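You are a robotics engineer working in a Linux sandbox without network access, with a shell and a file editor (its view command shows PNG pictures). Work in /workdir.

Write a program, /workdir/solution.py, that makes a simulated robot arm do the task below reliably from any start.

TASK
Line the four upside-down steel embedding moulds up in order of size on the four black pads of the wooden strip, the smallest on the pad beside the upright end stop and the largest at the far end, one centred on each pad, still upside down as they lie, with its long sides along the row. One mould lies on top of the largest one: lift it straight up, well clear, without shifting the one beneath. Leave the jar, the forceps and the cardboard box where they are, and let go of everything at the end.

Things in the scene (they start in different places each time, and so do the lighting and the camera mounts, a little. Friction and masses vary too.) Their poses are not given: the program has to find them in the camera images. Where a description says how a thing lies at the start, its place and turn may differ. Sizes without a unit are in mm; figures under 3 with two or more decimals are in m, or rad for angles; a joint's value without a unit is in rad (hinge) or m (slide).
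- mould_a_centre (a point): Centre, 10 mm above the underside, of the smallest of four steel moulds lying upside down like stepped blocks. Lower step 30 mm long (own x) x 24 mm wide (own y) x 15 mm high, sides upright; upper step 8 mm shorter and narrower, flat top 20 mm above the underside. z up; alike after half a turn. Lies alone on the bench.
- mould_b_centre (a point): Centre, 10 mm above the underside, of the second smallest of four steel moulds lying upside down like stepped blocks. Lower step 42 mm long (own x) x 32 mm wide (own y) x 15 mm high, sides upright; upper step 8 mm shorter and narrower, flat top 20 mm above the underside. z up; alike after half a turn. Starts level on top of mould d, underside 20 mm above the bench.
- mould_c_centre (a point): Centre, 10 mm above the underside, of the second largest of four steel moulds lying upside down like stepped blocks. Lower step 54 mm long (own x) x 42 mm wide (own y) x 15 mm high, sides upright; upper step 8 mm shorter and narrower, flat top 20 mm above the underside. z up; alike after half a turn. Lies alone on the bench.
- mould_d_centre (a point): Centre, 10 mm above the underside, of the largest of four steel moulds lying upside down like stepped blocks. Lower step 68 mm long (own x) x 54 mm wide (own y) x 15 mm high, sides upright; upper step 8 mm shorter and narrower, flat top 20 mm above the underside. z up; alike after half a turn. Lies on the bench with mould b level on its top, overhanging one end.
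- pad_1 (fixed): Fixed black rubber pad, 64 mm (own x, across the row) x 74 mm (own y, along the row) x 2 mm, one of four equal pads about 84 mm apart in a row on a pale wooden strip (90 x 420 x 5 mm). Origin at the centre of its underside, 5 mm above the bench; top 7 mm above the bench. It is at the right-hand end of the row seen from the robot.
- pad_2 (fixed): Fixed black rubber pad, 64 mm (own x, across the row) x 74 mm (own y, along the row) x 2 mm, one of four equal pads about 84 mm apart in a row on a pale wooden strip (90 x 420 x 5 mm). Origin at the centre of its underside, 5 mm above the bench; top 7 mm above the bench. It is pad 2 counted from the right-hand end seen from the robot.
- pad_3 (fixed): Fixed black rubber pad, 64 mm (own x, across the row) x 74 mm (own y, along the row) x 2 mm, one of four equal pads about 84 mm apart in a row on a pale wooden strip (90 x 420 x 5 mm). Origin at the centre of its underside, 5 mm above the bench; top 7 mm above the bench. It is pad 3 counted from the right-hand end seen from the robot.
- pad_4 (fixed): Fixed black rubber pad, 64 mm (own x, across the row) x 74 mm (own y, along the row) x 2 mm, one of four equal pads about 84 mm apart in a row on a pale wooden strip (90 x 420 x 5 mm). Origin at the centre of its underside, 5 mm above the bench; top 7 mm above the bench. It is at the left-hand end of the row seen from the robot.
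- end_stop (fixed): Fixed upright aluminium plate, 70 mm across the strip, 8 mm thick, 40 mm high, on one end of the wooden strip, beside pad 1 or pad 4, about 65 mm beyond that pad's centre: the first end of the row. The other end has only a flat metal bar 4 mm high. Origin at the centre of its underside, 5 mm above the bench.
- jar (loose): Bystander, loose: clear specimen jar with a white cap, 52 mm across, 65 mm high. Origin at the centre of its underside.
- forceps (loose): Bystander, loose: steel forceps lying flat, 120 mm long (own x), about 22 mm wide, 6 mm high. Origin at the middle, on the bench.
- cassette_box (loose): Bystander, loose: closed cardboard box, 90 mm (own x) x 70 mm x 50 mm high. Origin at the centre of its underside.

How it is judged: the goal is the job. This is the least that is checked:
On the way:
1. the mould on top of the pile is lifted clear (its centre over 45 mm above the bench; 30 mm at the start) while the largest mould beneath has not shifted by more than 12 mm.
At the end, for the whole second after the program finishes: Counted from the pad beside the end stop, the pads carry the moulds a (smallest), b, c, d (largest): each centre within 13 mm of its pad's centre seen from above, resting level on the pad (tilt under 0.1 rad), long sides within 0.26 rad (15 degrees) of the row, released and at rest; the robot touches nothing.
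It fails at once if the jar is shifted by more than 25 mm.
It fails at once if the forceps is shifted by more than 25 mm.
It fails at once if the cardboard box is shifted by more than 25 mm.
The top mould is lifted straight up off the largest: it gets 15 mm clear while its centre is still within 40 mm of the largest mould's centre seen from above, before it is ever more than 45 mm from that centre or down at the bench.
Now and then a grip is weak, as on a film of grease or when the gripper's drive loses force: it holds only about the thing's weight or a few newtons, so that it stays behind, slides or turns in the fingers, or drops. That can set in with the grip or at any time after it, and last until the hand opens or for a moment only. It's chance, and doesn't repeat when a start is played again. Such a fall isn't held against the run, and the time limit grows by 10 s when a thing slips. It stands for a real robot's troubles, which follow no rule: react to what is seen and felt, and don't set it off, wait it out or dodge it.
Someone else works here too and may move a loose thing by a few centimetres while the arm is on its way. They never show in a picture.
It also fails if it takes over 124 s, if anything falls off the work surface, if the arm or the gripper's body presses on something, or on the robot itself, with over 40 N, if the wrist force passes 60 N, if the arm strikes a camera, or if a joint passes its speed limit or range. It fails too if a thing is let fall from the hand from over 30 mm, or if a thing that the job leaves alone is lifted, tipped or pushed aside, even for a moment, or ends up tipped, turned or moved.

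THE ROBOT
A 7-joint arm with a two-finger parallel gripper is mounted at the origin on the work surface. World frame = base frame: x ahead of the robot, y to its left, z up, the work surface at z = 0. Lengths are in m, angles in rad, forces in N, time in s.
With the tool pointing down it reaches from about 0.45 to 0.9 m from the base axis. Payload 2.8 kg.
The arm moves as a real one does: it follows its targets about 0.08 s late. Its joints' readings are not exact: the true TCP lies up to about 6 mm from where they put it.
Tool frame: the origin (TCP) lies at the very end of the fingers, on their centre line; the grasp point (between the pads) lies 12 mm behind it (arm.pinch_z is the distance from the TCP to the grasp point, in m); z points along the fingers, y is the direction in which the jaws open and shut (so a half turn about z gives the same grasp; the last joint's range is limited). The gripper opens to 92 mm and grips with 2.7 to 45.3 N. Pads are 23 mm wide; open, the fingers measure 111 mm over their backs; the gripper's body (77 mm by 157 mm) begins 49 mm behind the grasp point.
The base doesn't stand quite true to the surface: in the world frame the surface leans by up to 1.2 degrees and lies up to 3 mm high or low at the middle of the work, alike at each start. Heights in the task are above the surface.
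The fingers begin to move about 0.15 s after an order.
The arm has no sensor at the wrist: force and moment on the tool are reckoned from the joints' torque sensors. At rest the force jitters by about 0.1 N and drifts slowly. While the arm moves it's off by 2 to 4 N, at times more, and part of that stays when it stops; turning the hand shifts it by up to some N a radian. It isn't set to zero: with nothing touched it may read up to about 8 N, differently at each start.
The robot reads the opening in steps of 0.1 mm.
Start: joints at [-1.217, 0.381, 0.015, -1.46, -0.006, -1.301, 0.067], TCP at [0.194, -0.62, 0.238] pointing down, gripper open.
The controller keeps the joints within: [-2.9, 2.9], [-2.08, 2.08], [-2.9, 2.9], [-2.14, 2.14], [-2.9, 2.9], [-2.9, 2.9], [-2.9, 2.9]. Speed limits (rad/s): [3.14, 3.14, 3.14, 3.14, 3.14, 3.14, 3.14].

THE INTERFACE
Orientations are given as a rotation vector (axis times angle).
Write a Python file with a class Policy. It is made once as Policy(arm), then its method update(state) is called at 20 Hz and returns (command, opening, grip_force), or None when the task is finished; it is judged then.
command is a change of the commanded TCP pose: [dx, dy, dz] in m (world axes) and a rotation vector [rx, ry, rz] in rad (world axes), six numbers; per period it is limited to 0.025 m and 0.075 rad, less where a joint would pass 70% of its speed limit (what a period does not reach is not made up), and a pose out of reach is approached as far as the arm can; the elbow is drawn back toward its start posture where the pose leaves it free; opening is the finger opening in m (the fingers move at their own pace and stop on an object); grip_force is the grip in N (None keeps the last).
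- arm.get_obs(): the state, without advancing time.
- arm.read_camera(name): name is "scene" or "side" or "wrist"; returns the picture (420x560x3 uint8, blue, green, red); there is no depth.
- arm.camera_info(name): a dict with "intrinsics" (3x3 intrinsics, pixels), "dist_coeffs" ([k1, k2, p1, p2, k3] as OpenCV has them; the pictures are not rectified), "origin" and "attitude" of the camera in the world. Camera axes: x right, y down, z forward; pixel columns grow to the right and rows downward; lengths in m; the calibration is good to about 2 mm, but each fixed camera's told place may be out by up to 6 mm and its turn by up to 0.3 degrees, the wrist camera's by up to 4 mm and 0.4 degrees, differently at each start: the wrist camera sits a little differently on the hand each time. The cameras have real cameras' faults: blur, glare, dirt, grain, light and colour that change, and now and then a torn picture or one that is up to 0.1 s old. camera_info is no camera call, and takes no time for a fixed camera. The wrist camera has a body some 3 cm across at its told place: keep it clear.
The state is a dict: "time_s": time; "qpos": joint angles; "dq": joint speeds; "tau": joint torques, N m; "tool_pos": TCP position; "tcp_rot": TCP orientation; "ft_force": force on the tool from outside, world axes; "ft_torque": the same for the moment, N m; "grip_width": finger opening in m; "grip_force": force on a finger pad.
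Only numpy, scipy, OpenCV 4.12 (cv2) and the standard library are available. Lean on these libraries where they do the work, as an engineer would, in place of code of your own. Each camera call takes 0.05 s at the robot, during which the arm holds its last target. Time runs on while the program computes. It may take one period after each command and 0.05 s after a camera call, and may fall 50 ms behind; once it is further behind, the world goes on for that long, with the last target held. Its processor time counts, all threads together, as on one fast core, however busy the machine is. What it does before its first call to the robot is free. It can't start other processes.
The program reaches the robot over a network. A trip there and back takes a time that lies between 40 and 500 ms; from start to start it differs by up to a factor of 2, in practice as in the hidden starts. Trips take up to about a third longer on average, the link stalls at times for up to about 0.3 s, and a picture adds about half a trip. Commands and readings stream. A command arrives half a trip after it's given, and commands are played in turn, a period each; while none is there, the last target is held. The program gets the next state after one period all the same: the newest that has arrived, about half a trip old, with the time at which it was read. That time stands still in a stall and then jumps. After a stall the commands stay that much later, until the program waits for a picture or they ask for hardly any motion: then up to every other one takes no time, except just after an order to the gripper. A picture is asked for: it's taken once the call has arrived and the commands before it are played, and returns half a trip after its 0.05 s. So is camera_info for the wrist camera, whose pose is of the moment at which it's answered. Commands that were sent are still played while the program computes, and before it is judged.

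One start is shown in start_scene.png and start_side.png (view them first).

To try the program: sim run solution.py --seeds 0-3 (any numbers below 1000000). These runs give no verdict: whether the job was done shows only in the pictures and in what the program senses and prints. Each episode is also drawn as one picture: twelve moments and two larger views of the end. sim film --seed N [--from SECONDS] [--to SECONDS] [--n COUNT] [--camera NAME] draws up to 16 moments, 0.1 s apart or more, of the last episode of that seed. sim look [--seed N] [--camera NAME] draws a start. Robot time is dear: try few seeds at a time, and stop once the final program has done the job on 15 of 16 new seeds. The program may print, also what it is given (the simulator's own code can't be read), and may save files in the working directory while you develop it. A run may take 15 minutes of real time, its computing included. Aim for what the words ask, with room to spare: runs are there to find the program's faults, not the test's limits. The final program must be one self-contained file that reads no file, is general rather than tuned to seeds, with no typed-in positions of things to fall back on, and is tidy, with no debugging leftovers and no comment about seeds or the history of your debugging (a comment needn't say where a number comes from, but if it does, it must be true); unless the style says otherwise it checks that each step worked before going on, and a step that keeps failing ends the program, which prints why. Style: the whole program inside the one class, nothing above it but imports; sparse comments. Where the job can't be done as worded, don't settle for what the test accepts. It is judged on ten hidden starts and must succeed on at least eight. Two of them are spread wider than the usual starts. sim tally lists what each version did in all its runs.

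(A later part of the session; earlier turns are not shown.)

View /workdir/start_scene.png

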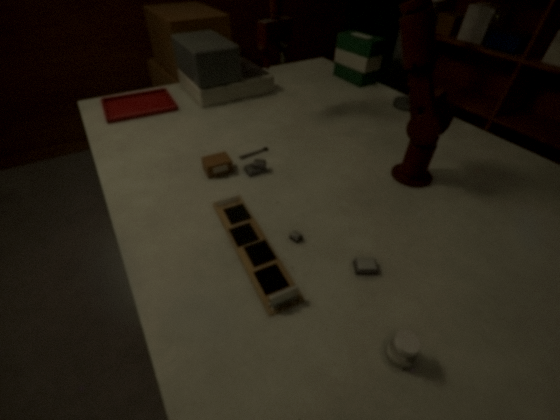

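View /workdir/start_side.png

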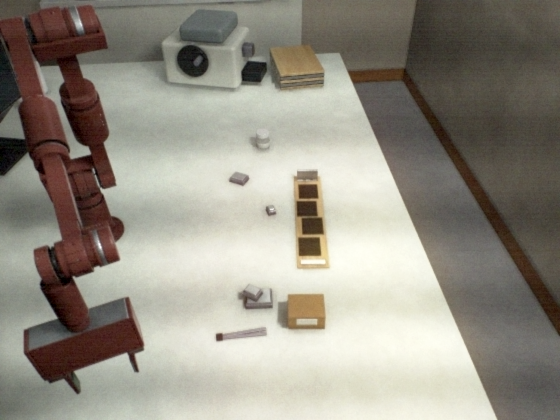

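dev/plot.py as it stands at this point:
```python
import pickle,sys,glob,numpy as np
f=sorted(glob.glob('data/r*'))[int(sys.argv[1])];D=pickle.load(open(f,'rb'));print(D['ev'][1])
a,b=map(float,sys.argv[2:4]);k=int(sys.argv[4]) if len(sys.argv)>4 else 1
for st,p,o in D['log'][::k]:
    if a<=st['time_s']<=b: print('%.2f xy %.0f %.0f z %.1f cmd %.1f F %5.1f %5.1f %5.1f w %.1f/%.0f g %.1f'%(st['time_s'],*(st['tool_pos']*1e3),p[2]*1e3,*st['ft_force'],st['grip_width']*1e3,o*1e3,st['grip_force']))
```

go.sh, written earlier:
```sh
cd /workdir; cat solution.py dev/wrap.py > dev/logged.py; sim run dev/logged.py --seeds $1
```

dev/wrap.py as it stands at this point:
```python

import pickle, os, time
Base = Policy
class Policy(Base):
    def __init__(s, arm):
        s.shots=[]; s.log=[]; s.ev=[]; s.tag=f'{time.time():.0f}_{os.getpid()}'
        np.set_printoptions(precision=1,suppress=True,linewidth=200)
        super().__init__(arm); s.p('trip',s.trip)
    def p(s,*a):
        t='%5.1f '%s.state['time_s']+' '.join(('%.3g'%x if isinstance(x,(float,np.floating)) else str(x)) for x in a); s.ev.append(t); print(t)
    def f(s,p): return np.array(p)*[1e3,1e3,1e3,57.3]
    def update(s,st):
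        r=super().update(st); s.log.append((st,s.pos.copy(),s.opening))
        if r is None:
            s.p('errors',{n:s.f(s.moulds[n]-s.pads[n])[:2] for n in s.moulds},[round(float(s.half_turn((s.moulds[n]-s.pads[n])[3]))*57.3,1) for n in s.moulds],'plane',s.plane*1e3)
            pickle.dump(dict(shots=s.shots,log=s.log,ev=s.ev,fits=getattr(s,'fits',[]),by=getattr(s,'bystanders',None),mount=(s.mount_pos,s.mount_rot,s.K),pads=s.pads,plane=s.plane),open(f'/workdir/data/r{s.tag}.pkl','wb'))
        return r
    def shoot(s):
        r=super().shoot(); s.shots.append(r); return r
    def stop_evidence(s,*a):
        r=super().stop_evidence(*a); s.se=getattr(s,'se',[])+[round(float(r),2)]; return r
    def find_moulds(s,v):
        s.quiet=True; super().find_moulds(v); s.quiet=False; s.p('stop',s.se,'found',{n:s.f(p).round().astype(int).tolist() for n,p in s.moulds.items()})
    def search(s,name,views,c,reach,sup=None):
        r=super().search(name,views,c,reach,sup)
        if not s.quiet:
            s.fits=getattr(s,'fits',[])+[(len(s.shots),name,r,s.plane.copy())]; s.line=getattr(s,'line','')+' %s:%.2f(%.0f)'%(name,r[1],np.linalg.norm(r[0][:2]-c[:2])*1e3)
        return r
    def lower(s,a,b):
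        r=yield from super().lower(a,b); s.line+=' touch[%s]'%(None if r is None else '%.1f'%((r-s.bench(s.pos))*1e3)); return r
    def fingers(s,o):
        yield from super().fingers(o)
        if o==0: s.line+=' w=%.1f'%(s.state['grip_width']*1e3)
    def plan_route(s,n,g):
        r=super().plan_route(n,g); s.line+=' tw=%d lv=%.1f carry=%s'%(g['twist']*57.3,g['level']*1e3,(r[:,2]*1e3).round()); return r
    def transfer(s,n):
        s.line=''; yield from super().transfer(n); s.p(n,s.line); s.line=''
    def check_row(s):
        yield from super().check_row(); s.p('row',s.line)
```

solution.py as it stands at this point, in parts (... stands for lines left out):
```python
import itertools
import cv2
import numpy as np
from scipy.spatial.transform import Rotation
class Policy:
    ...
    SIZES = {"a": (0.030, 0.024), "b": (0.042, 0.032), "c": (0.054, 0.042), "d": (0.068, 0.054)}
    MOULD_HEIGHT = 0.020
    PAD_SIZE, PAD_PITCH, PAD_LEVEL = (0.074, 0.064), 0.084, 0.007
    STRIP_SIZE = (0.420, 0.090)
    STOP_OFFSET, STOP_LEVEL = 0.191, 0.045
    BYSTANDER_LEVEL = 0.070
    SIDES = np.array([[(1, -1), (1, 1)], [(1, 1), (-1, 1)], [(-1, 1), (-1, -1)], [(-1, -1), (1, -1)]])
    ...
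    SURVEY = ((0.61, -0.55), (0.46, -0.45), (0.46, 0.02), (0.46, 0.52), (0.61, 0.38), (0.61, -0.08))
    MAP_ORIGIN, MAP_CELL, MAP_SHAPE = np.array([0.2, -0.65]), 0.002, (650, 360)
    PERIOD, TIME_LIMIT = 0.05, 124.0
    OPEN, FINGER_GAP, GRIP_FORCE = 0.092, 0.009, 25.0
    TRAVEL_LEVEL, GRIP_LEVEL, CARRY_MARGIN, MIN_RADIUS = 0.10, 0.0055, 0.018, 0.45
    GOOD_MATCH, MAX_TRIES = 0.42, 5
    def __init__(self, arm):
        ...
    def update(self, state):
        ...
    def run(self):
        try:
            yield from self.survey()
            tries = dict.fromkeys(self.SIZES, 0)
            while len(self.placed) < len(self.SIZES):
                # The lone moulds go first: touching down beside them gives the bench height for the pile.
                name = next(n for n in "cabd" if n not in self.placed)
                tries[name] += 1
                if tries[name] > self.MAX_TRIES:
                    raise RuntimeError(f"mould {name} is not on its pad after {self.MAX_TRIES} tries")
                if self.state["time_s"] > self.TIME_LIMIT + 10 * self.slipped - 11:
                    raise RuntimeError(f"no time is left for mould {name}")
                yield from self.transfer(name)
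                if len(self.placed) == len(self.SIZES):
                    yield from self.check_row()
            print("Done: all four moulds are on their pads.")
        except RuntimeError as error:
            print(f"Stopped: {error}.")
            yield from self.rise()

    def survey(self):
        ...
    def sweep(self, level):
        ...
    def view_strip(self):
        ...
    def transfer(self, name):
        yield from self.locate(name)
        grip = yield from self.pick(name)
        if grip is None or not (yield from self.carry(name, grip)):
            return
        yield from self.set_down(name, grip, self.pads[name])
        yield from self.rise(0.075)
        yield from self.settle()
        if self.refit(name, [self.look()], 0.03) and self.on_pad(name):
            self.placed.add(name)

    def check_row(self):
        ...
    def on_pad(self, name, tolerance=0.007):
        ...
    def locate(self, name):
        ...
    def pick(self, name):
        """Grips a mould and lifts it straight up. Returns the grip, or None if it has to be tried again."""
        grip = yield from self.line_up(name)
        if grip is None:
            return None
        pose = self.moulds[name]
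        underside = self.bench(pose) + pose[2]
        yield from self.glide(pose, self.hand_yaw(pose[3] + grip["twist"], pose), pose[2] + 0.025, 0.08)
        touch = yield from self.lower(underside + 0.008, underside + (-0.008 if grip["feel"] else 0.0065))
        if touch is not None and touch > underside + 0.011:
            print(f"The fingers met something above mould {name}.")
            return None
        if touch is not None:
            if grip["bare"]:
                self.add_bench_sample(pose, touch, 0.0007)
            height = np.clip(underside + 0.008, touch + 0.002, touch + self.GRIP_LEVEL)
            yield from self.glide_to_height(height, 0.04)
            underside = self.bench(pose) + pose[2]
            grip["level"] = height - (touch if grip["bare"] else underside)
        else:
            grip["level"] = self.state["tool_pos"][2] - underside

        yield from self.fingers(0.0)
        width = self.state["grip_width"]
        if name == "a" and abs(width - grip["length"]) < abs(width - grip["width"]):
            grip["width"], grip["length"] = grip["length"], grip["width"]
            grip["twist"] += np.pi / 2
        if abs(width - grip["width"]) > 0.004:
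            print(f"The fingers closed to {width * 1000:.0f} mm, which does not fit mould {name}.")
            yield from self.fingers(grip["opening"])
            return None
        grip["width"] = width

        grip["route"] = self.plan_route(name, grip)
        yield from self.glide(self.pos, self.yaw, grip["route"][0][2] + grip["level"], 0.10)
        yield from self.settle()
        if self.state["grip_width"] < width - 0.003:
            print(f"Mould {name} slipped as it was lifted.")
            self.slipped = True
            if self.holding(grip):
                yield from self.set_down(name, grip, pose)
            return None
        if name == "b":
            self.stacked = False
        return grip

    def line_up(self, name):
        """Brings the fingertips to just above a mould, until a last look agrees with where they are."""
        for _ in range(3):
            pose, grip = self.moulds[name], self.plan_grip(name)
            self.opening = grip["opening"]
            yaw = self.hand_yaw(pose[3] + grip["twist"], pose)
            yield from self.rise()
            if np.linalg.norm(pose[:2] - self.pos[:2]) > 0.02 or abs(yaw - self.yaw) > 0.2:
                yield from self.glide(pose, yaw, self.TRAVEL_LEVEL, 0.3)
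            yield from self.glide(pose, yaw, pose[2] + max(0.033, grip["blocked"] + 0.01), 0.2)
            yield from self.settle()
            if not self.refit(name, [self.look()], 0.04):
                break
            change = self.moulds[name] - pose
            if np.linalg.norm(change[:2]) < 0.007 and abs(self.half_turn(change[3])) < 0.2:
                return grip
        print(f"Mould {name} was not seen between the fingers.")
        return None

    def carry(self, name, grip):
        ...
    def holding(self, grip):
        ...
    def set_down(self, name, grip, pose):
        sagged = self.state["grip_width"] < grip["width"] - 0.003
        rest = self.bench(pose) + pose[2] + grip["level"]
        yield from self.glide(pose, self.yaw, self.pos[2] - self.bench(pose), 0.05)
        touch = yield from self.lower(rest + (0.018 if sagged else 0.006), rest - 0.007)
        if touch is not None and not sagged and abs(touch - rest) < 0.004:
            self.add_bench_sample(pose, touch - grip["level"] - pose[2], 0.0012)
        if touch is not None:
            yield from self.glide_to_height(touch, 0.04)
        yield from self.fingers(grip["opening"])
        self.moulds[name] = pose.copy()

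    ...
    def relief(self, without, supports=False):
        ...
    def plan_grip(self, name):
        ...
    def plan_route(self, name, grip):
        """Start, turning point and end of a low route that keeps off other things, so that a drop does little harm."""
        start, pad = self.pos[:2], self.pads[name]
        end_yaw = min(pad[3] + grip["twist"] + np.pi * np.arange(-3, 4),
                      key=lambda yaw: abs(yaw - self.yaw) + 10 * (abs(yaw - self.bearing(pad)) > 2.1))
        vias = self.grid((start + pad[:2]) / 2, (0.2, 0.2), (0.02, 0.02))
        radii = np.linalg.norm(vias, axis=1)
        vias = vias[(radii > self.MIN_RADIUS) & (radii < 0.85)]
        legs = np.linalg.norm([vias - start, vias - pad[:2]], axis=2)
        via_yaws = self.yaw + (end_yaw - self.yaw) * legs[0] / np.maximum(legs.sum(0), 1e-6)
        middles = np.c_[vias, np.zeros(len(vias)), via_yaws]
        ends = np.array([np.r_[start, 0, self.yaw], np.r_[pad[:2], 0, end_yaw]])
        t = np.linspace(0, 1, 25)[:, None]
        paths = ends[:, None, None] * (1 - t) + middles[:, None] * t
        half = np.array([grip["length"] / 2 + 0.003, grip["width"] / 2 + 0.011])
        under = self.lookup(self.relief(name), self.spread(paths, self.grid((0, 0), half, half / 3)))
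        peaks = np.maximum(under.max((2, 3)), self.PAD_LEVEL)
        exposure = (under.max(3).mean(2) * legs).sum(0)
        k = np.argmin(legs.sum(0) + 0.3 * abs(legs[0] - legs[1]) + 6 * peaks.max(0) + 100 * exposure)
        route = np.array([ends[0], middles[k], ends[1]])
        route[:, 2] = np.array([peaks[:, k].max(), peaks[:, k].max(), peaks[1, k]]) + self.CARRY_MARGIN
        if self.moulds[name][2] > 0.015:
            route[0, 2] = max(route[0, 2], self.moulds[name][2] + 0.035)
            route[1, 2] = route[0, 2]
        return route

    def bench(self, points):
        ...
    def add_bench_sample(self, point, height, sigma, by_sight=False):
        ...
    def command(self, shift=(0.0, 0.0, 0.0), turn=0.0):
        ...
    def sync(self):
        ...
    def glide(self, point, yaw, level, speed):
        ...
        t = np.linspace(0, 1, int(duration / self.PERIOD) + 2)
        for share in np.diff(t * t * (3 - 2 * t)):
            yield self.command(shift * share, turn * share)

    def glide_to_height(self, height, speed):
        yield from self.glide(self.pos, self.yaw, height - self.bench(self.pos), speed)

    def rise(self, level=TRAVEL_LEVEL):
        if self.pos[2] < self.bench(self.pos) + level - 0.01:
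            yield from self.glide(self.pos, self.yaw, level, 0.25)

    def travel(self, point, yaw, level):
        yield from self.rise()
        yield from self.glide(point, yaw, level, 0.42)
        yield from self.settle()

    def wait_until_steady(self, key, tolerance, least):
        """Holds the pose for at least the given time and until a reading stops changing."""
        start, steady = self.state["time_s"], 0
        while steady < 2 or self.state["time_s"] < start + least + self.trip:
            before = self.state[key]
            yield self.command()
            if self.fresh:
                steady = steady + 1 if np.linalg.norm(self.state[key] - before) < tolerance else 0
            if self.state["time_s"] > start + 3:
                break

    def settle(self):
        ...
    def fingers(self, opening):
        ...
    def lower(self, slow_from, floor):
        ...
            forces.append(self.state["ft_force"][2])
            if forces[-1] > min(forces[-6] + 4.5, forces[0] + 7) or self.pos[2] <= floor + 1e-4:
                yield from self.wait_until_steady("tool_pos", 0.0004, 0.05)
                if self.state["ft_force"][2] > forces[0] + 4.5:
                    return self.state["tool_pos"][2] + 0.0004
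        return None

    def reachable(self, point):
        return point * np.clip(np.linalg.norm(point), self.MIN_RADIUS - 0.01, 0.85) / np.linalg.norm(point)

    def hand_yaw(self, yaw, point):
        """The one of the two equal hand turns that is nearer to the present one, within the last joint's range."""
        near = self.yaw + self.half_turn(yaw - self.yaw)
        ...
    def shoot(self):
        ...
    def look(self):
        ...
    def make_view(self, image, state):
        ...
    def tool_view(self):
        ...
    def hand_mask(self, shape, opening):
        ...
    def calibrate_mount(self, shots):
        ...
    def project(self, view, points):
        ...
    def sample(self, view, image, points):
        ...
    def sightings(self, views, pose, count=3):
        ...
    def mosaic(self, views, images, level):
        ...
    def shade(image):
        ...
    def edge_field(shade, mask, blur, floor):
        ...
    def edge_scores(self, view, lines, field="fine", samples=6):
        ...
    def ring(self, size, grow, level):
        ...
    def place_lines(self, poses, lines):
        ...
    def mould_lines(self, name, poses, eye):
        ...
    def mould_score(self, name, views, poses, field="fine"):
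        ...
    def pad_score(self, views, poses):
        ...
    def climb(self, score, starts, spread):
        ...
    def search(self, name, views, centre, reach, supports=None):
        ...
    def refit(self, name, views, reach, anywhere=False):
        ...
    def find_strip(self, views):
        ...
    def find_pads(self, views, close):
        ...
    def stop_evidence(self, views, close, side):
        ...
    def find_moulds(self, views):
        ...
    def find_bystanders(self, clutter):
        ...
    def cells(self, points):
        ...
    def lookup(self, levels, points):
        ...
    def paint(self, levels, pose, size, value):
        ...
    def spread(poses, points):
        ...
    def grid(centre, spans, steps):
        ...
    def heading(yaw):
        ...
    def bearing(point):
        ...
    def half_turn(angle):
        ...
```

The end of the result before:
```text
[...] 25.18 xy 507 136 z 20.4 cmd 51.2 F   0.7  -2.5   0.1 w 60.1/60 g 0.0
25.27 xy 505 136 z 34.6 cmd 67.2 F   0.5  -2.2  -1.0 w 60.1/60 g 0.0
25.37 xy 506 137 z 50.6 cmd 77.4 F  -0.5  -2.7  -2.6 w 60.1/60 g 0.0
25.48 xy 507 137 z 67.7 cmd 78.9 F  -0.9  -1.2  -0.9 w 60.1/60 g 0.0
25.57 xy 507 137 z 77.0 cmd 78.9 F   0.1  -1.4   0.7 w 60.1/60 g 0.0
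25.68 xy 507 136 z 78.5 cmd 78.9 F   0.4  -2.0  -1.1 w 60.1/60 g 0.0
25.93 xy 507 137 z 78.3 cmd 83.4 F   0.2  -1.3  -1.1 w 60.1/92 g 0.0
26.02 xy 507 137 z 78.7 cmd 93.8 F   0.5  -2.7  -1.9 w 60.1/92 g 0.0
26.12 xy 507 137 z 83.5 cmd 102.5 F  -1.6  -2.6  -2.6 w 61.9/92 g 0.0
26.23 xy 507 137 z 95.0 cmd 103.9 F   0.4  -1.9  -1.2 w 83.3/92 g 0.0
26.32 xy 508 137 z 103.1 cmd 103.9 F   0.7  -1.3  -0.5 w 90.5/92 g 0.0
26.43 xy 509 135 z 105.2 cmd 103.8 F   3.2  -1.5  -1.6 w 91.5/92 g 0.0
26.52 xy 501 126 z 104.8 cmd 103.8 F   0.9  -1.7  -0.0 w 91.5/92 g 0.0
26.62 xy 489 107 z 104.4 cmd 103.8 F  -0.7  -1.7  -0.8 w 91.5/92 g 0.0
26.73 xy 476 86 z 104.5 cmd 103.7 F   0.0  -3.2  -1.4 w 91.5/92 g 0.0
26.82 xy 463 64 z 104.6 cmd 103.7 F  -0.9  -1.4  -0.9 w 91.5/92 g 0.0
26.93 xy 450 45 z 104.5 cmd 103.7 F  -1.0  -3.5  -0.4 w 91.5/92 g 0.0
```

```bash
cd /workdir; python3 dev/plot.py -2 23.8 27 1;python3 dev/plot.py -1 40.5 48 2
```

```text
 13.1 stop [0.45, 0.08] found {'a': [457, -123, 0, -34], 'c': [574, 166, 0, -93], 'd': [454, 105, 0, 20], 'b': [472, 110, 20, 47]}
23.80 xy 657 -8 z 33.4 cmd 33.9 F  -4.2  -9.9  -4.3 w 41.9/0 g 11.7
23.81 xy 657 -7 z 33.4 cmd 33.9 F  -3.8  -9.5  -3.9 w 41.9/0 g 11.7
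23.90 xy 657 -6 z 33.3 cmd 33.9 F  -4.2  -9.5  -4.4 w 41.9/0 g 11.7
23.95 xy 657 -6 z 33.4 cmd 33.9 F  -4.2  -9.0  -4.3 w 41.9/0 g 11.7
24.00 xy 657 -6 z 33.3 cmd 33.3 F  -4.5  -9.5  -5.0 w 41.9/0 g 11.7
24.05 xy 657 -7 z 33.4 cmd 33.3 F  -3.3  -9.4  -5.4 w 41.9/0 g 11.7
24.06 xy 657 -7 z 33.4 cmd 32.7 F  -3.6  -9.7  -5.4 w 41.9/0 g 11.7
24.06 xy 657 -7 z 33.4 cmd 31.1 F  -3.6  -9.7  -5.4 w 41.9/0 g 11.7
24.06 xy 657 -7 z 33.4 cmd 28.8 F  -3.6  -9.7  -5.4 w 41.9/0 g 11.7
24.06 xy 657 -7 z 33.4 cmd 26.4 F  -3.6  -9.7  -5.4 w 41.9/0 g 11.7
24.06 xy 657 -7 z 33.4 cmd 24.1 F  -3.6  -9.7  -5.4 w 41.9/0 g 11.7
24.34 xy 657 -9 z 33.3 cmd 22.5 F  -2.9 -10.5  -3.6 w 41.9/0 g 11.7
24.40 xy 657 -9 z 33.3 cmd 21.9 F  -3.3 -10.2  -3.3 w 41.9/0 g 11.7
24.45 xy 657 -10 z 33.2 cmd 21.9 F  -4.4 -10.4  -3.8 w 41.9/0 g 11.7
24.50 xy 657 -10 z 32.6 cmd 21.9 F  -5.1  -9.1  -3.8 w 41.9/0 g 11.7
24.54 xy 657 -10 z 31.7 cmd 21.9 F  -4.5  -8.2  -3.4 w 41.9/0 g 11.7
24.60 xy 658 -10 z 29.7 cmd 21.9 F  -4.1  -8.3  -3.2 w 41.9/0 g 11.7
24.64 xy 659 -10 z 28.0 cmd 21.9 F  -5.4  -9.4  -2.5 w 41.9/0 g 11.7
24.70 xy 659 -10 z 25.4 cmd 21.9 F  -5.0  -8.9  -4.1 w 41.9/0 g 11.7
24.75 xy 659 -10 z 23.5 cmd 21.9 F  -5.4  -8.8  -4.4 w 41.9/0 g 11.7
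24.80 xy 659 -10 z 22.4 cmd 21.9 F  -4.2  -7.9  -3.5 w 41.9/0 g 11.7
24.85 xy 658 -10 z 22.1 cmd 21.9 F  -4.0  -9.7  -3.7 w 41.9/0 g 11.7
24.89 xy 658 -10 z 22.0 cmd 21.9 F  -4.9  -9.2  -4.2 w 41.9/0 g 11.7
24.95 xy 657 -10 z 21.9 cmd 21.9 F  -4.1  -9.4  -3.9 w 41.9/0 g 11.7
24.99 xy 657 -10 z 21.7 cmd 21.9 F  -3.5  -9.8  -3.9 w 41.9/0 g 11.7
25.05 xy 657 -10 z 21.6 cmd 20.9 F  -3.5  -9.9  -3.9 w 41.9/0 g 11.7
25.09 xy 657 -10 z 21.5 cmd 20.2 F  -3.6  -9.6  -4.2 w 41.9/0 g 11.7
25.15 xy 657 -10 z 21.4 cmd 19.5 F  -3.4  -9.5  -4.4 w 41.9/0 g 11.7
25.20 xy 657 -10 z 21.3 cmd 18.8 F  -3.8  -9.3  -4.5 w 41.9/0 g 11.7
25.25 xy 657 -10 z 21.2 cmd 18.1 F  -3.7 -10.0  -4.2 w 41.9/0 g 11.7
25.29 xy 657 -10 z 21.1 cmd 17.4 F  -3.7  -9.6  -3.8 w 41.9/0 g 11.7
25.34 xy 657 -10 z 20.9 cmd 16.7 F  -3.9  -8.9  -4.3 w 41.9/0 g 11.7
25.40 xy 657 -10 z 20.2 cmd 16.0 F  -2.7 -10.1  -3.5 w 41.9/0 g 11.7
25.45 xy 657 -10 z 19.5 cmd 15.3 F  -3.3  -9.2  -3.6 w 41.9/0 g 11.7
25.50 xy 657 -10 z 18.8 cmd 14.6 F  -4.2  -9.2  -2.6 w 41.9/0 g 11.7
25.55 xy 657 -10 z 18.0 cmd 13.9 F  -4.6  -9.9  -2.5 w 41.9/0 g 11.7
25.59 xy 657 -10 z 17.3 cmd 13.2 F  -3.4  -9.7  -3.0 w 41.9/0 g 11.7
25.64 xy 657 -10 z 16.6 cmd 12.5 F  -3.8  -9.2  -3.0 w 41.9/0 g 11.7
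25.70 xy 657 -10 z 15.7 cmd 11.8 F  -4.0 -10.0  -2.0 w 41.9/0 g 11.7
25.75 xy 657 -10 z 14.9 cmd 11.1 F  -4.3  -9.4  -1.9 w 41.9/0 g 11.7
25.80 xy 657 -10 z 14.2 cmd 10.4 F  -4.3  -9.3  -2.5 w 41.9/0 g 11.7
25.85 xy 657 -10 z 13.4 cmd 9.7 F  -4.6  -9.4  -3.1 w 41.9/0 g 11.7
25.90 xy 657 -10 z 12.9 cmd 9.0 F  -4.9  -9.3  -1.6 w 41.9/0 g 11.7
25.95 xy 657 -10 z 12.4 cmd 8.9 F  -4.4 -10.0  -0.4 w 41.9/0 g 11.7
26.00 xy 657 -10 z 11.7 cmd 8.9 F  -4.5  -9.1   0.2 w 41.9/0 g 11.7
26.05 xy 657 -10 z 10.9 cmd 8.9 F  -4.5  -8.9  -0.1 w 41.9/0 g 11.7
26.10 xy 657 -10 z 10.2 cmd 8.9 F  -4.3  -9.4  -0.5 w 41.9/0 g 11.7
26.14 xy 657 -10 z 9.6 cmd 8.9 F  -4.1 -10.3  -2.1 w 41.9/0 g 11.7
26.20 xy 657 -10 z 9.2 cmd 8.9 F  -4.8 -10.4  -2.0 w 41.9/0 g 11.7
26.25 xy 657 -10 z 9.1 cmd 8.9 F  -4.7 -10.1  -2.0 w 41.9/0 g 11.7
26.30 xy 657 -10 z 9.1 cmd 8.9 F  -4.8 -10.1  -2.4 w 41.9/60 g 11.7
26.35 xy 657 -10 z 9.1 cmd 8.9 F  -4.8 -10.2  -2.2 w 41.9/60 g 11.7
26.39 xy 657 -10 z 9.0 cmd 8.9 F  -5.1 -10.1  -2.0 w 41.9/60 g 11.7
26.45 xy 657 -10 z 9.0 cmd 8.9 F  -5.3 -10.3  -1.8 w 41.9/60 g 25.0
26.50 xy 657 -10 z 9.0 cmd 8.9 F  -5.5 -10.3  -1.4 w 41.9/60 g 25.0
26.55 xy 657 -10 z 9.0 cmd 8.9 F  -4.6 -10.4  -3.3 w 42.9/60 g 0.0
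26.60 xy 659 -10 z 9.1 cmd 8.9 F   0.6 -11.4  -5.1 w 50.5/60 g 0.1
26.64 xy 660 -10 z 9.2 cmd 8.9 F  -2.7 -11.0  -2.8 w 56.1/60 g 0.0
26.70 xy 659 -10 z 9.1 cmd 8.9 F  -2.7  -9.3  -1.3 w 58.8/60 g 1.4
26.74 xy 659 -10 z 9.0 cmd 8.9 F  -2.8 -10.1  -2.0 w 59.5/60 g 0.9
26.79 xy 658 -10 z 9.0 cmd 8.9 F  -2.8 -10.3  -2.4 w 59.8/60 g 0.5
26.85 xy 658 -10 z 9.0 cmd 10.5 F  -3.9 -10.6  -2.5 w 59.9/60 g 0.4
26.90 xy 658 -10 z 9.0 cmd 14.9 F  -3.6 -10.8  -2.6 w 59.9/60 g 0.3
26.92 xy 658 -10 z 8.9 cmd 21.5 F  -3.7 -10.5  -2.9 w 59.9/60 g 0.3
26.92 xy 658 -10 z 8.9 cmd 29.7 F  -3.7 -10.5  -2.9 w 59.9/60 g 0.3
26.92 xy 658 -10 z 8.9 cmd 38.9 F  -3.7 -10.5  -2.9 w 59.9/60 g 0.3
26.92 xy 658 -10 z 8.9 cmd 48.3 F  -3.7 -10.5  -2.9 w 59.9/60 g 0.3
 13.3 stop [0.57, 0.02] found {'a': [432, 12, 0, 84], 'c': [378, 279, 0, -11], 'd': [568, -262, 0, 2], 'b': [585, -263, 20, 3]}
40.50 xy 588 -259 z 50.7 cmd 45.3 F   0.4   3.6  -0.4 w 50.1/50 g 0.0
40.60 xy 587 -259 z 49.8 cmd 43.9 F   1.7   4.2   0.4 w 50.1/50 g 0.0
40.70 xy 587 -261 z 46.4 cmd 41.2 F   1.5   3.0  -0.9 w 50.1/50 g 0.0
40.79 xy 587 -262 z 44.9 cmd 37.0 F   2.1   4.5  -1.3 w 50.1/50 g 0.0
40.90 xy 588 -263 z 42.1 cmd 32.4 F   3.2   3.4   0.6 w 50.1/50 g 0.0
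41.00 xy 589 -263 z 37.6 cmd 28.8 F   1.5   3.4  -0.5 w 50.1/50 g 0.0
41.09 xy 588 -263 z 33.1 cmd 27.3 F   1.5   3.2  -0.2 w 50.1/50 g 0.0
41.20 xy 587 -263 z 29.0 cmd 27.3 F   1.7   2.8   0.2 w 50.1/50 g 0.0
41.30 xy 587 -263 z 27.7 cmd 27.3 F   1.5   4.4   0.5 w 50.1/50 g 0.0
41.39 xy 587 -263 z 27.7 cmd 26.3 F   0.9   3.9   0.3 w 50.1/50 g 0.0
41.50 xy 587 -263 z 27.6 cmd 25.8 F   0.9   4.2   0.8 w 50.1/50 g 0.0
41.60 xy 586 -263 z 26.3 cmd 25.8 F   1.5   3.1  -0.7 w 50.1/50 g 0.0
41.69 xy 586 -263 z 25.8 cmd 25.8 F   0.4   3.1   0.2 w 50.1/50 g 0.0
41.80 xy 586 -263 z 25.8 cmd 25.8 F   1.1   2.4   0.9 w 50.1/0 g 0.0
41.90 xy 587 -263 z 25.8 cmd 25.8 F   1.0   2.7   0.2 w 50.1/0 g 0.0
42.00 xy 587 -263 z 25.7 cmd 25.8 F   1.5   3.2   0.5 w 47.1/0 g 0.0
42.09 xy 587 -262 z 25.7 cmd 25.8 F   1.8   3.4   0.0 w 31.7/0 g 25.0
42.20 xy 587 -262 z 25.7 cmd 26.6 F   1.5   3.0   0.5 w 31.7/0 g 25.0
42.30 xy 587 -262 z 25.7 cmd 32.2 F   1.6   3.0   0.5 w 31.9/0 g 12.4
42.40 xy 586 -262 z 25.7 cmd 40.9 F   1.9   2.3  -0.5 w 31.9/0 g 10.8
42.50 xy 583 -261 z 29.6 cmd 50.3 F   1.7   3.4  -2.7 w 31.9/0 g 10.8
42.59 xy 584 -262 z 38.6 cmd 57.7 F   1.2   2.8  -1.1 w 31.9/0 g 10.8
42.70 xy 586 -262 z 50.1 cmd 60.8 F   1.4   2.8  -2.1 w 31.9/0 g 10.8
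42.80 xy 587 -263 z 58.0 cmd 60.8 F   1.9   1.5  -1.8 w 31.9/0 g 10.8
42.90 xy 587 -263 z 60.8 cmd 60.8 F   0.3   3.2  -1.5 w 31.9/0 g 10.8
42.99 xy 587 -262 z 60.8 cmd 60.8 F   0.8   3.3  -1.2 w 31.9/0 g 10.8
43.09 xy 587 -262 z 60.8 cmd 60.8 F   0.8   3.4  -1.2 w 31.9/0 g 10.8
43.19 xy 587 -262 z 60.8 cmd 60.9 F   1.6   4.4  -1.6 w 31.9/0 g 10.8
43.30 xy 587 -259 z 61.7 cmd 61.0 F   1.7   2.5  -1.5 w 31.9/0 g 10.8
43.39 xy 591 -249 z 62.2 cmd 61.1 F   2.3   2.0  -1.1 w 31.9/0 g 10.8
43.50 xy 595 -234 z 62.3 cmd 61.3 F   2.5   1.8  -0.8 w 31.9/0 g 10.8
43.60 xy 599 -216 z 62.5 cmd 61.4 F   1.6   1.6  -2.3 w 31.9/0 g 10.8
43.69 xy 603 -199 z 62.6 cmd 61.6 F   1.5   0.4  -1.9 w 31.9/0 g 10.8
43.80 xy 608 -176 z 62.8 cmd 61.8 F   2.6   0.5  -0.3 w 31.9/0 g 10.8
43.89 xy 613 -156 z 63.2 cmd 61.9 F   2.3   0.5  -0.9 w 31.9/0 g 10.8
44.00 xy 618 -131 z 63.9 cmd 62.1 F   1.4  -0.5  -1.2 w 31.9/0 g 10.8
44.10 xy 621 -110 z 64.2 cmd 62.2 F   2.2  -0.7  -0.9 w 31.9/0 g 10.8
44.20 xy 624 -91 z 64.5 cmd 62.3 F   1.4   0.8  -1.3 w 31.9/0 g 10.8
44.30 xy 628 -74 z 64.6 cmd 62.4 F   1.6  -0.4  -1.0 w 31.9/0 g 10.8
44.40 xy 631 -61 z 64.7 cmd 62.4 F   0.9   0.0  -0.4 w 31.9/0 g 10.8
44.50 xy 633 -52 z 64.8 cmd 62.2 F   2.0   0.1  -2.3 w 31.9/0 g 10.8
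44.60 xy 634 -48 z 64.8 cmd 60.8 F   2.0   0.5  -2.0 w 31.9/0 g 10.8
44.70 xy 635 -47 z 64.3 cmd 58.4 F   1.2  -0.9  -2.0 w 31.9/0 g 10.8
44.80 xy 629 -45 z 60.7 cmd 55.1 F   2.1  -2.3  -0.4 w 31.9/0 g 10.8
44.90 xy 619 -36 z 57.6 cmd 51.3 F   1.7  -0.8  -0.6 w 31.9/0 g 10.8
45.00 xy 606 -24 z 54.3 cmd 47.3 F   1.6  -1.0  -1.3 w 31.9/0 g 10.8
45.09 xy 592 -12 z 50.8 cmd 43.4 F   1.3  -2.4  -0.7 w 31.9/0 g 10.8
45.20 xy 575 3 z 46.6 cmd 39.8 F   1.0  -1.0  -1.3 w 31.9/0 g 10.8
45.30 xy 558 18 z 42.8 cmd 36.9 F   0.7  -2.1  -1.1 w 31.9/0 g 10.8
45.39 xy 545 29 z 39.6 cmd 34.9 F   1.2  -1.4  -0.4 w 31.9/0 g 10.8
45.50 xy 533 39 z 36.6 cmd 34.2 F   0.1  -2.0  -2.0 w 31.9/0 g 10.8
45.59 xy 526 45 z 35.0 cmd 34.2 F  -0.8  -2.5  -1.1 w 31.9/0 g 10.8
45.69 xy 524 47 z 34.3 cmd 34.2 F  -0.3  -3.0  -1.1 w 31.9/0 g 10.8
45.80 xy 523 47 z 34.3 cmd 34.3 F   0.2  -3.4  -1.5 w 31.9/0 g 10.8
45.89 xy 523 46 z 34.3 cmd 33.7 F  -1.4  -2.7  -1.2 w 31.9/0 g 10.8
45.99 xy 523 46 z 34.3 cmd 30.4 F  -1.6  -2.2  -0.9 w 31.9/0 g 10.8
46.10 xy 522 46 z 33.7 cmd 26.0 F  -1.9  -1.1  -1.9 w 31.9/0 g 10.8
46.19 xy 523 46 z 31.7 cmd 22.7 F  -1.1  -3.6  -1.2 w 31.9/0 g 10.8
46.30 xy 523 46 z 26.8 cmd 22.2 F  -0.4  -1.7  -0.3 w 31.9/0 g 10.8
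46.39 xy 522 46 z 23.6 cmd 22.2 F  -0.6  -3.0  -1.0 w 31.9/0 g 10.8
46.50 xy 522 46 z 22.6 cmd 22.2 F  -0.5  -2.2  -0.9 w 31.9/0 g 10.8
46.60 xy 522 46 z 22.4 cmd 21.1 F  -0.5  -2.7  -0.9 w 31.9/0 g 10.8
46.69 xy 522 46 z 22.1 cmd 19.7 F  -0.1  -2.3  -0.5 w 31.9/0 g 10.8
46.80 xy 522 46 z 20.6 cmd 18.3 F   0.6  -2.4  -0.4 w 31.9/0 g 10.8
46.90 xy 522 46 z 19.1 cmd 16.9 F   0.8  -1.9  -1.0 w 31.9/0 g 10.8
46.99 xy 522 46 z 17.8 cmd 15.5 F  -0.7  -2.4   0.1 w 31.9/0 g 10.8
47.10 xy 522 46 z 16.3 cmd 14.1 F  -0.6  -2.0  -1.3 w 31.9/0 g 10.8
47.20 xy 522 46 z 15.0 cmd 12.7 F  -1.0  -2.5   0.1 w 31.9/0 g 10.8
47.30 xy 522 46 z 13.7 cmd 11.3 F  -1.2  -2.7  -0.1 w 31.9/0 g 10.8
47.39 xy 522 46 z 12.4 cmd 9.9 F  -2.0  -2.9   0.2 w 31.9/0 g 10.8
47.50 xy 522 46 z 11.2 cmd 9.2 F  -2.8  -2.6   6.6 w 31.9/0 g 25.0
47.59 xy 522 46 z 11.1 cmd 10.4 F  -5.6  -2.8  15.1 w 31.9/0 g 25.0
47.70 xy 522 46 z 11.1 cmd 11.5 F  -6.7  -2.5  17.5 w 31.9/50 g 25.0
47.79 xy 522 46 z 11.2 cmd 11.5 F  -5.0  -2.4  11.4 w 31.9/50 g 25.0
47.89 xy 522 46 z 11.2 cmd 11.5 F  -3.8  -2.4  10.6 w 31.9/50 g 25.0
48.00 xy 524 46 z 10.6 cmd 11.5 F  -0.1  -1.7   0.7 w 43.3/50 g 0.0
```

```bash
cd /workdir; python3 - <<'E'
s=open('/workdir/solution.py').read()
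def rep(a,b):
    global s
    assert s.count(a)==1,a
    s=s.replace(a,b)
old=s[s.index('    def wait_until_steady'):s.index('    def reachable')]
new='''    def wait(self, key, tolerance, arrived=lambda: True):
        """Holds the pose until a reading has arrived and stopped changing, or is plainly not going to arrive."""
        start, steady, waited = self.state["time_s"], 0, 0.0
        while waited < 3 and not (steady >= 2 and waited > self.trip + 0.08 and (arrived() or waited > self.trip + 1)):
            before = self.state[key]
            yield self.command()
            if self.fresh:
                steady = steady + 1 if np.linalg.norm(self.state[key] - before) < tolerance else 0
            waited = self.state["time_s"] - start

    def settle(self):
        yield from self.wait("tool_pos", 0.0005, lambda: np.linalg.norm(self.state["tool_pos"] - self.pos) < 0.005)
        self.sync()

    def fingers(self, opening):
        self.opening, before = opening, self.state["grip_width"]
        yield from self.wait("grip_width", 0.0004, lambda: abs(self.state["grip_width"] - before) > 0.003)

    def lower(self, point, slow_from, floor):
        """Moves down over a point until something pushes back. Returns the height of that touch, or None at the floor."""
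        free = self.state["ft_force"][2]
        for command in self.glide(point, self.yaw, min(slow_from, self.pos[2]) - self.bench(point), 0.05):
            yield command
            if self.state["ft_force"][2] > free + 10:
                break
        yield from self.wait("tool_pos", 0.0006, lambda: self.state["tool_pos"][2] < self.pos[2] + 0.003)
        if self.state["ft_force"][2] > free + 10:
            return self.state["tool_pos"][2]
        self.sync()
        forces = [self.state["ft_force"][2]] * 5
        while self.pos[2] > floor + 1e-4:
            down = min(0.0007, self.pos[2] - floor) * self.fresh
            yield self.command(np.r_[0.4 * (point[:2] - self.pos[:2]), -down])
            forces.append(self.state["ft_force"][2])
            if forces[-1] > min(forces[-6] + 4.5, forces[0] + 7) or self.pos[2] <= floor + 1e-4:
                yield from self.wait("tool_pos", 0.0004)
                if self.state["ft_force"][2] > forces[0] + 4.5:
                    return self.state["tool_pos"][2] + 0.0004
        return None

'''
s=s.replace(old,new)
rep("self.lower(underside + 0.008,","self.lower(pose, underside + 0.008,")
rep('''        sagged = self.state["grip_width"] < grip["width"] - 0.003
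        rest = self.bench(pose) + pose[2] + grip["level"]
        yield from self.glide(pose, self.yaw, self.pos[2] - self.bench(pose), 0.05)
        touch = yield from self.lower(rest + (0.018 if sagged else 0.006), rest - 0.007)
        if touch is not None and not sagged and abs(touch - rest) < 0.004:
''','''        sagged = self.state["grip_width"] < grip["width"] - 0.003
        firm = not sagged and self.state["grip_force"] > 0.8 * self.GRIP_FORCE
        rest = self.bench(pose) + pose[2] + grip["level"]
        touch = yield from self.lower(pose, rest + (0.018 if sagged else 0.006), rest - 0.007)
        if touch is not None and firm and abs(touch - rest) < 0.003:
''')
rep("        yield from self.rise(0.075)\n","        yield from self.rise()\n")
rep('''    def rise(self, level=TRAVEL_LEVEL):
        if self.pos[2] < self.bench(self.pos) + level - 0.01:
            yield from self.glide(self.pos, self.yaw, level, 0.25)''','''    def rise(self):
        if self.pos[2] < self.bench(self.pos) + self.TRAVEL_LEVEL - 0.01:
            yield from self.glide(self.pos, self.yaw, self.TRAVEL_LEVEL, 0.25)''')
rep('''        under = self.lookup(self.relief(name), self.spread(paths, self.grid((0, 0), half, half / 3)))
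        peaks = np.maximum(under.max((2, 3)), self.PAD_LEVEL)
        exposure = (under.max(3).mean(2) * legs).sum(0)
''','''        swept, relief = self.spread(paths, self.grid((0, 0), half, half / 3)), self.relief(name)
        peaks = np.maximum(self.lookup(relief, swept).max((2, 3)), self.PAD_LEVEL)
        nearness = cv2.blur(cv2.dilate(relief, np.ones((15, 15))), (15, 15))
        exposure = (self.lookup(nearness, swept).max(3).mean(2) * legs).sum(0)
''')
open('/workdir/solution.py','w').write(s)
w=open('dev/wrap.py').read()
w=w.replace("def lower(s,a,b)","def lower(s,p,a,b)").replace("lower(a,b)","lower(p,a,b)")
w=w.replace("s.line=''; yield from super().transfer(n); s.p(n,s.line)","s.line=''; k=len(s.log); yield from super().transfer(n); g=[l[0]['grip_force'] for l in s.log[k:] if l[2]==0 and l[0]['grip_force']>0.05]; s.p(n,s.line,'g',np.percentile(g,20) if g else 0)")
open('dev/wrap.py','w').write(w)
E
bash dev/go.sh 2-7 | sed 's/array//g'
```

```text
seed 2: ran (64.25 s, 2.66 s of it while the program computed)
  peaks (forces smoothed over 0.04 s; joint_speed as a share of its limit): {'wrist_N': 19.41, 'joint_speed': 0.45}; upsets: ['mould_a was moved 19 mm at 26.0 s']
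  printed:
      0.0 trip 0.025
     12.6 stop [0.51, 0.13] found {'a': [490, -157, 0, 5], 'c': [548, 208, 0, 30], 'd': [473, 30, 0, 39], 'b': [487, 39, 20, 22]}
     24.8 c  c:0.88(3) c:0.75(0) touch[None] w=41.9 tw=0 lv=8.2 carry=[25. 25. 25.] touch[11.3] c:0.91(1) g 25
     37.1 a  a:0.86(19) a:0.75(1) touch[-2.3] w=23.8 tw=0 lv=5.5 carry=[25. 25. 25.] touch[11.9] a:0.91(2) g 25
     48.1 b  d:0.62(2) b:0.61(3) d:0.48(1) b:0.69(1) touch[None] w=31.7 tw=0 lv=6.6 carry=[55. 55. 25.] touch[12.8] b:0.91(1) g 25
     59.0 d  d:0.77(1) d:0.70(1) touch[2.5] w=53.7 tw=0 lv=5.5 carry=[25. 25. 25.] touch[14.1] d:0.89(2) g 25
     62.6 row  a:0.82(3) b:0.88(2) c:0.82(1) d:0.75(2)
    Done: all four moulds are on their pads.
     62.6 errors {'a': ([-1.3, -3.9]), 'c': ([-0.9, -0.1]), 'd': ([-1.4,  0.2]), 'b': ([-0.8, -1. ])} [-1.8, 0.2, 0.6, -0.1] plane [ 6.2 -7.1  6.1]
seed 3: ran (64.44 s, 2.87 s of it while the program computed)
  peaks (forces smoothed over 0.04 s; joint_speed as a share of its limit): {'wrist_N': 19.3, 'joint_speed': 0.42}; upsets: ['mould_a was moved 25 mm at 6.0 s']
  printed:
      0.0 trip 0.025
     12.8 stop [-0.02, 0.42] found {'a': [486, 206, 0, 5], 'c': [546, 50, 0, 8], 'd': [551, -243, 0, 12], 'b': [534, -251, 20, 30]}
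     25.5 c  c:0.76(1) c:0.74(1) touch[3.0] w=41.7 tw=0 lv=5.0 carry=[25. 25. 25.] touch[10.4] c:0.96(2) g 25
     37.8 a  a:0.89(2) a:0.74(1) touch[None] w=29.8 tw=90 lv=5.9 carry=[63. 63. 63.] touch[14.1] a:0.95(1) g 24.9
     48.4 b  d:0.63(2) b:0.84(3) d:0.65(0) b:0.83(0) touch[None] w=31.7 tw=0 lv=6.5 carry=[55. 55. 25.] touch[13.7] b:0.95(1) g 25
     59.5 d  d:0.90(1) d:0.81(0) touch[0.3] w=53.7 tw=0 lv=5.5 carry=[25. 25. 25.] touch[12.5] d:0.86(2) g 25
     62.8 row  a:0.85(1) b:0.90(1) c:0.94(1) d:0.71(2)
    Done: all four moulds are on their pads.
     62.8 errors {'a': ([ 0.5, -1.8]), 'c': ([-0.6,  1.4]), 'd': ([-2.8, -0.9]), 'b': ([-1.5, -0.3])} [-1.2, 0.1, 0.4, -0.1] plane [ 5.7 -5.8  7.5]
seed 4: ran (68.43 s, 2.58 s of it while the program computed)
  peaks (forces smoothed over 0.04 s; joint_speed as a share of its limit): {'wrist_N': 20.34, 'joint_speed': 0.52}
  printed:
      0.0 trip 0.0417
     13.3 stop [-0.0, 0.45] found {'a': [447, 63, 0, -82], 'c': [530, 12, 0, 88], 'd': [564, -241, 0, 43], 'b': [551, -251, 20, 25]}
     26.7 c  c:0.93(3) c:0.88(1) touch[1.3] w=41.7 tw=0 lv=5.5 carry=[25. 25. 25.] touch[11.6] c:0.93(1) g 25
     38.0 a  a:0.92(2) a:0.73(0) touch[0.4] w=23.8 tw=0 lv=5.5 carry=[25. 25. 25.] touch[13.7] a:0.95(1) g 24.9
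     51.7 b  d:0.73(2) b:0.88(2) d:0.69(1) b:0.77(0) touch[None] w=31.7 tw=0 lv=6.3 carry=[55. 55. 25.] touch[15.5] b:0.92(2) g 25
     63.1 d  d:0.84(1) d:0.73(2) touch[-1.0] w=53.7 tw=0 lv=5.5 carry=[25. 25. 25.] touch[11.7] d:0.89(1) g 25
     66.7 row  a:0.80(3) b:0.85(1) c:0.86(1) d:0.69(2)
    Done: all four moulds are on their pads.
     66.7 errors {'a': ([-0.9, -2. ]), 'c': ([-0.8, -0.3]), 'd': ([-2. ,  0.3]), 'b': ([-2. , -0.8])} [-1.2, -0.7, 0.2, 0.2] plane [ 4.5 -3.4  7. ]
seed 5: ran (69.33 s, 2.49 s of it while the program computed)
  peaks (forces smoothed over 0.04 s; joint_speed as a share of its limit): {'wrist_N': 18.63, 'joint_speed': 0.42}
  printed:
      0.0 trip 0.025
     13.1 stop [0.04, 0.31] found {'a': [409, 228, 0, 48], 'c': [563, 97, 0, -60], 'd': [481, -225, 0, -79], 'b': [480, -209, 20, -79]}
     25.9 c  c:0.69(7) c:0.64(1) touch[3.6] w=41.9 tw=0 lv=4.4 carry=[25. 25. 25.] touch[9.9] c:0.97(5) g 25
     39.5 a  a:0.93(2) a:0.89(1) touch[0.6] w=23.8 tw=0 lv=5.5 carry=[25. 25. 25.] touch[13.7] a:0.92(1) g 25
     53.2 b  d:0.72(3) b:0.73(2) d:0.70(1) b:0.79(1) touch[None] w=31.7 tw=0 lv=6.7 carry=[55. 55. 25.] touch[14.4] b:0.87(1) g 25
     64.1 d  d:0.81(1) d:0.84(1) touch[-0.8] w=53.9 tw=0 lv=5.5 carry=[25. 25. 25.] touch[16.4] d:0.90(2) g 25
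     67.7 row  a:0.86(2) b:0.92(1) c:0.91(1) d:0.81(1)
    Done: all four moulds are on their pads.
     67.7 errors {'a': ([-1. , -2.1]), 'c': ([-1.4, -6. ]), 'd': ([-1.6, -1.4]), 'b': ([-0. , -0.6])} [-0.1, -0.1, -0.4, 0.1] plane [ 6.1 -6.1  8. ]
seed 6: ran (71.73 s, 2.92 s of it while the program computed)
  peaks (forces smoothed over 0.04 s; joint_speed as a share of its limit): {'wrist_N': 23.54, 'joint_speed': 0.4}
  printed:
      0.0 trip 0.0333
     12.9 stop [0.63, 0.11] found {'a': [535, -124, 0, -39], 'c': [462, 97, 0, 61], 'd': [573, 56, 0, 1], 'b': [587, 61, 20, 27]}
     27.9 c  c:0.64(2) c:0.51(0) touch[1.4] w=41.7 tw=0 lv=5.5 carry=[25. 25. 25.] touch[12.2] c:0.85(1) g 25
     40.6 a  a:0.83(2) a:0.89(1) touch[-1.6] w=23.8 tw=0 lv=5.5 carry=[25. 25. 25.] touch[None] a:0.84(1) g 4.77
     52.6 b  d:0.47(2) b:0.75(2) d:0.41(5) b:0.61(1) touch[None] w=31.7 tw=0 lv=5.6 carry=[55. 55. 38.] touch[13.2] b:0.84(1) g 24.9
     65.9 d  d:0.66(0) d:0.65(1) touch[-0.0] w=53.7 tw=0 lv=5.5 carry=[25. 25. 25.] touch[6.8] d:0.83(1) g 18.1
     69.9 row  a:0.85(0) b:0.82(0) c:0.76(2) d:0.56(1)
    Done: all four moulds are on their pads.
     69.9 errors {'a': ([ 0.2, -1. ]), 'c': ([-2.5, -1.2]), 'd': ([-1.6, -1.5]), 'b': ([-1. , -0.4])} [-0.7, -0.5, 0.0, 0.3] plane [ 4.  -2.4  7.8]
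seed 7: ran (65.92 s, 2.89 s of it while the program computed)
  peaks (forces smoothed over 0.04 s; joint_speed as a share of its limit): {'wrist_N': 21.88, 'joint_speed': 0.52}
  printed:
      0.0 trip 0.025
     13.2 stop [0.69, 0.1] found {'a': [540, -188, 0, 47], 'c': [413, -83, 0, 34], 'd': [485, 67, 0, 23], 'b': [498, 78, 20, 42]}
     26.4 c  c:0.91(3) c:0.82(1) touch[1.4] w=41.7 tw=0 lv=5.5 carry=[25. 25. 25.] touch[13.7] c:0.89(2) g 25
     37.5 a  a:0.92(3) a:0.87(1) touch[-1.4] w=23.8 tw=0 lv=5.5 carry=[25. 25. 25.] touch[6.6] a:0.92(1) g 22
     49.0 b  d:0.74(3) b:0.66(2) d:0.63(1) b:0.54(1) touch[None] w=31.7 tw=0 lv=6.5 carry=[55. 55. 25.] touch[12.8] b:0.93(0) g 24.9
     60.3 d  d:0.88(1) d:0.74(1) touch[1.1] w=53.9 tw=0 lv=5.5 carry=[25. 25. 25.] touch[12.2] d:0.80(1) g 24.9
     64.3 row  a:0.86(2) b:0.89(1) c:0.88(1) d:0.72(2)
    Done: all four moulds are on their pads.
     64.3 errors {'a': ([-1.2, -3.4]), 'c': ([ 0.1, -1.7]), 'd': ([-1.2, -1.5]), 'b': ([-0.5, -0.9])} [-0.2, -0.3, -0.4, -0.5] plane [ 5.3 -5.1  6.4]
seed 2 drawn, picture: /workdir/pics/film_17_2.png
seed 3 drawn, picture: /workdir/pics/film_17_3.png
seed 4 drawn, picture: /workdir/pics/film_17_4.png
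seed 5 drawn, picture: /workdir/pics/film_17_5.png
seed 6 drawn, picture: /workdir/pics/film_17_6.png
seed 7 drawn, picture: /workdir/pics/film_17_7.png
6 run
```

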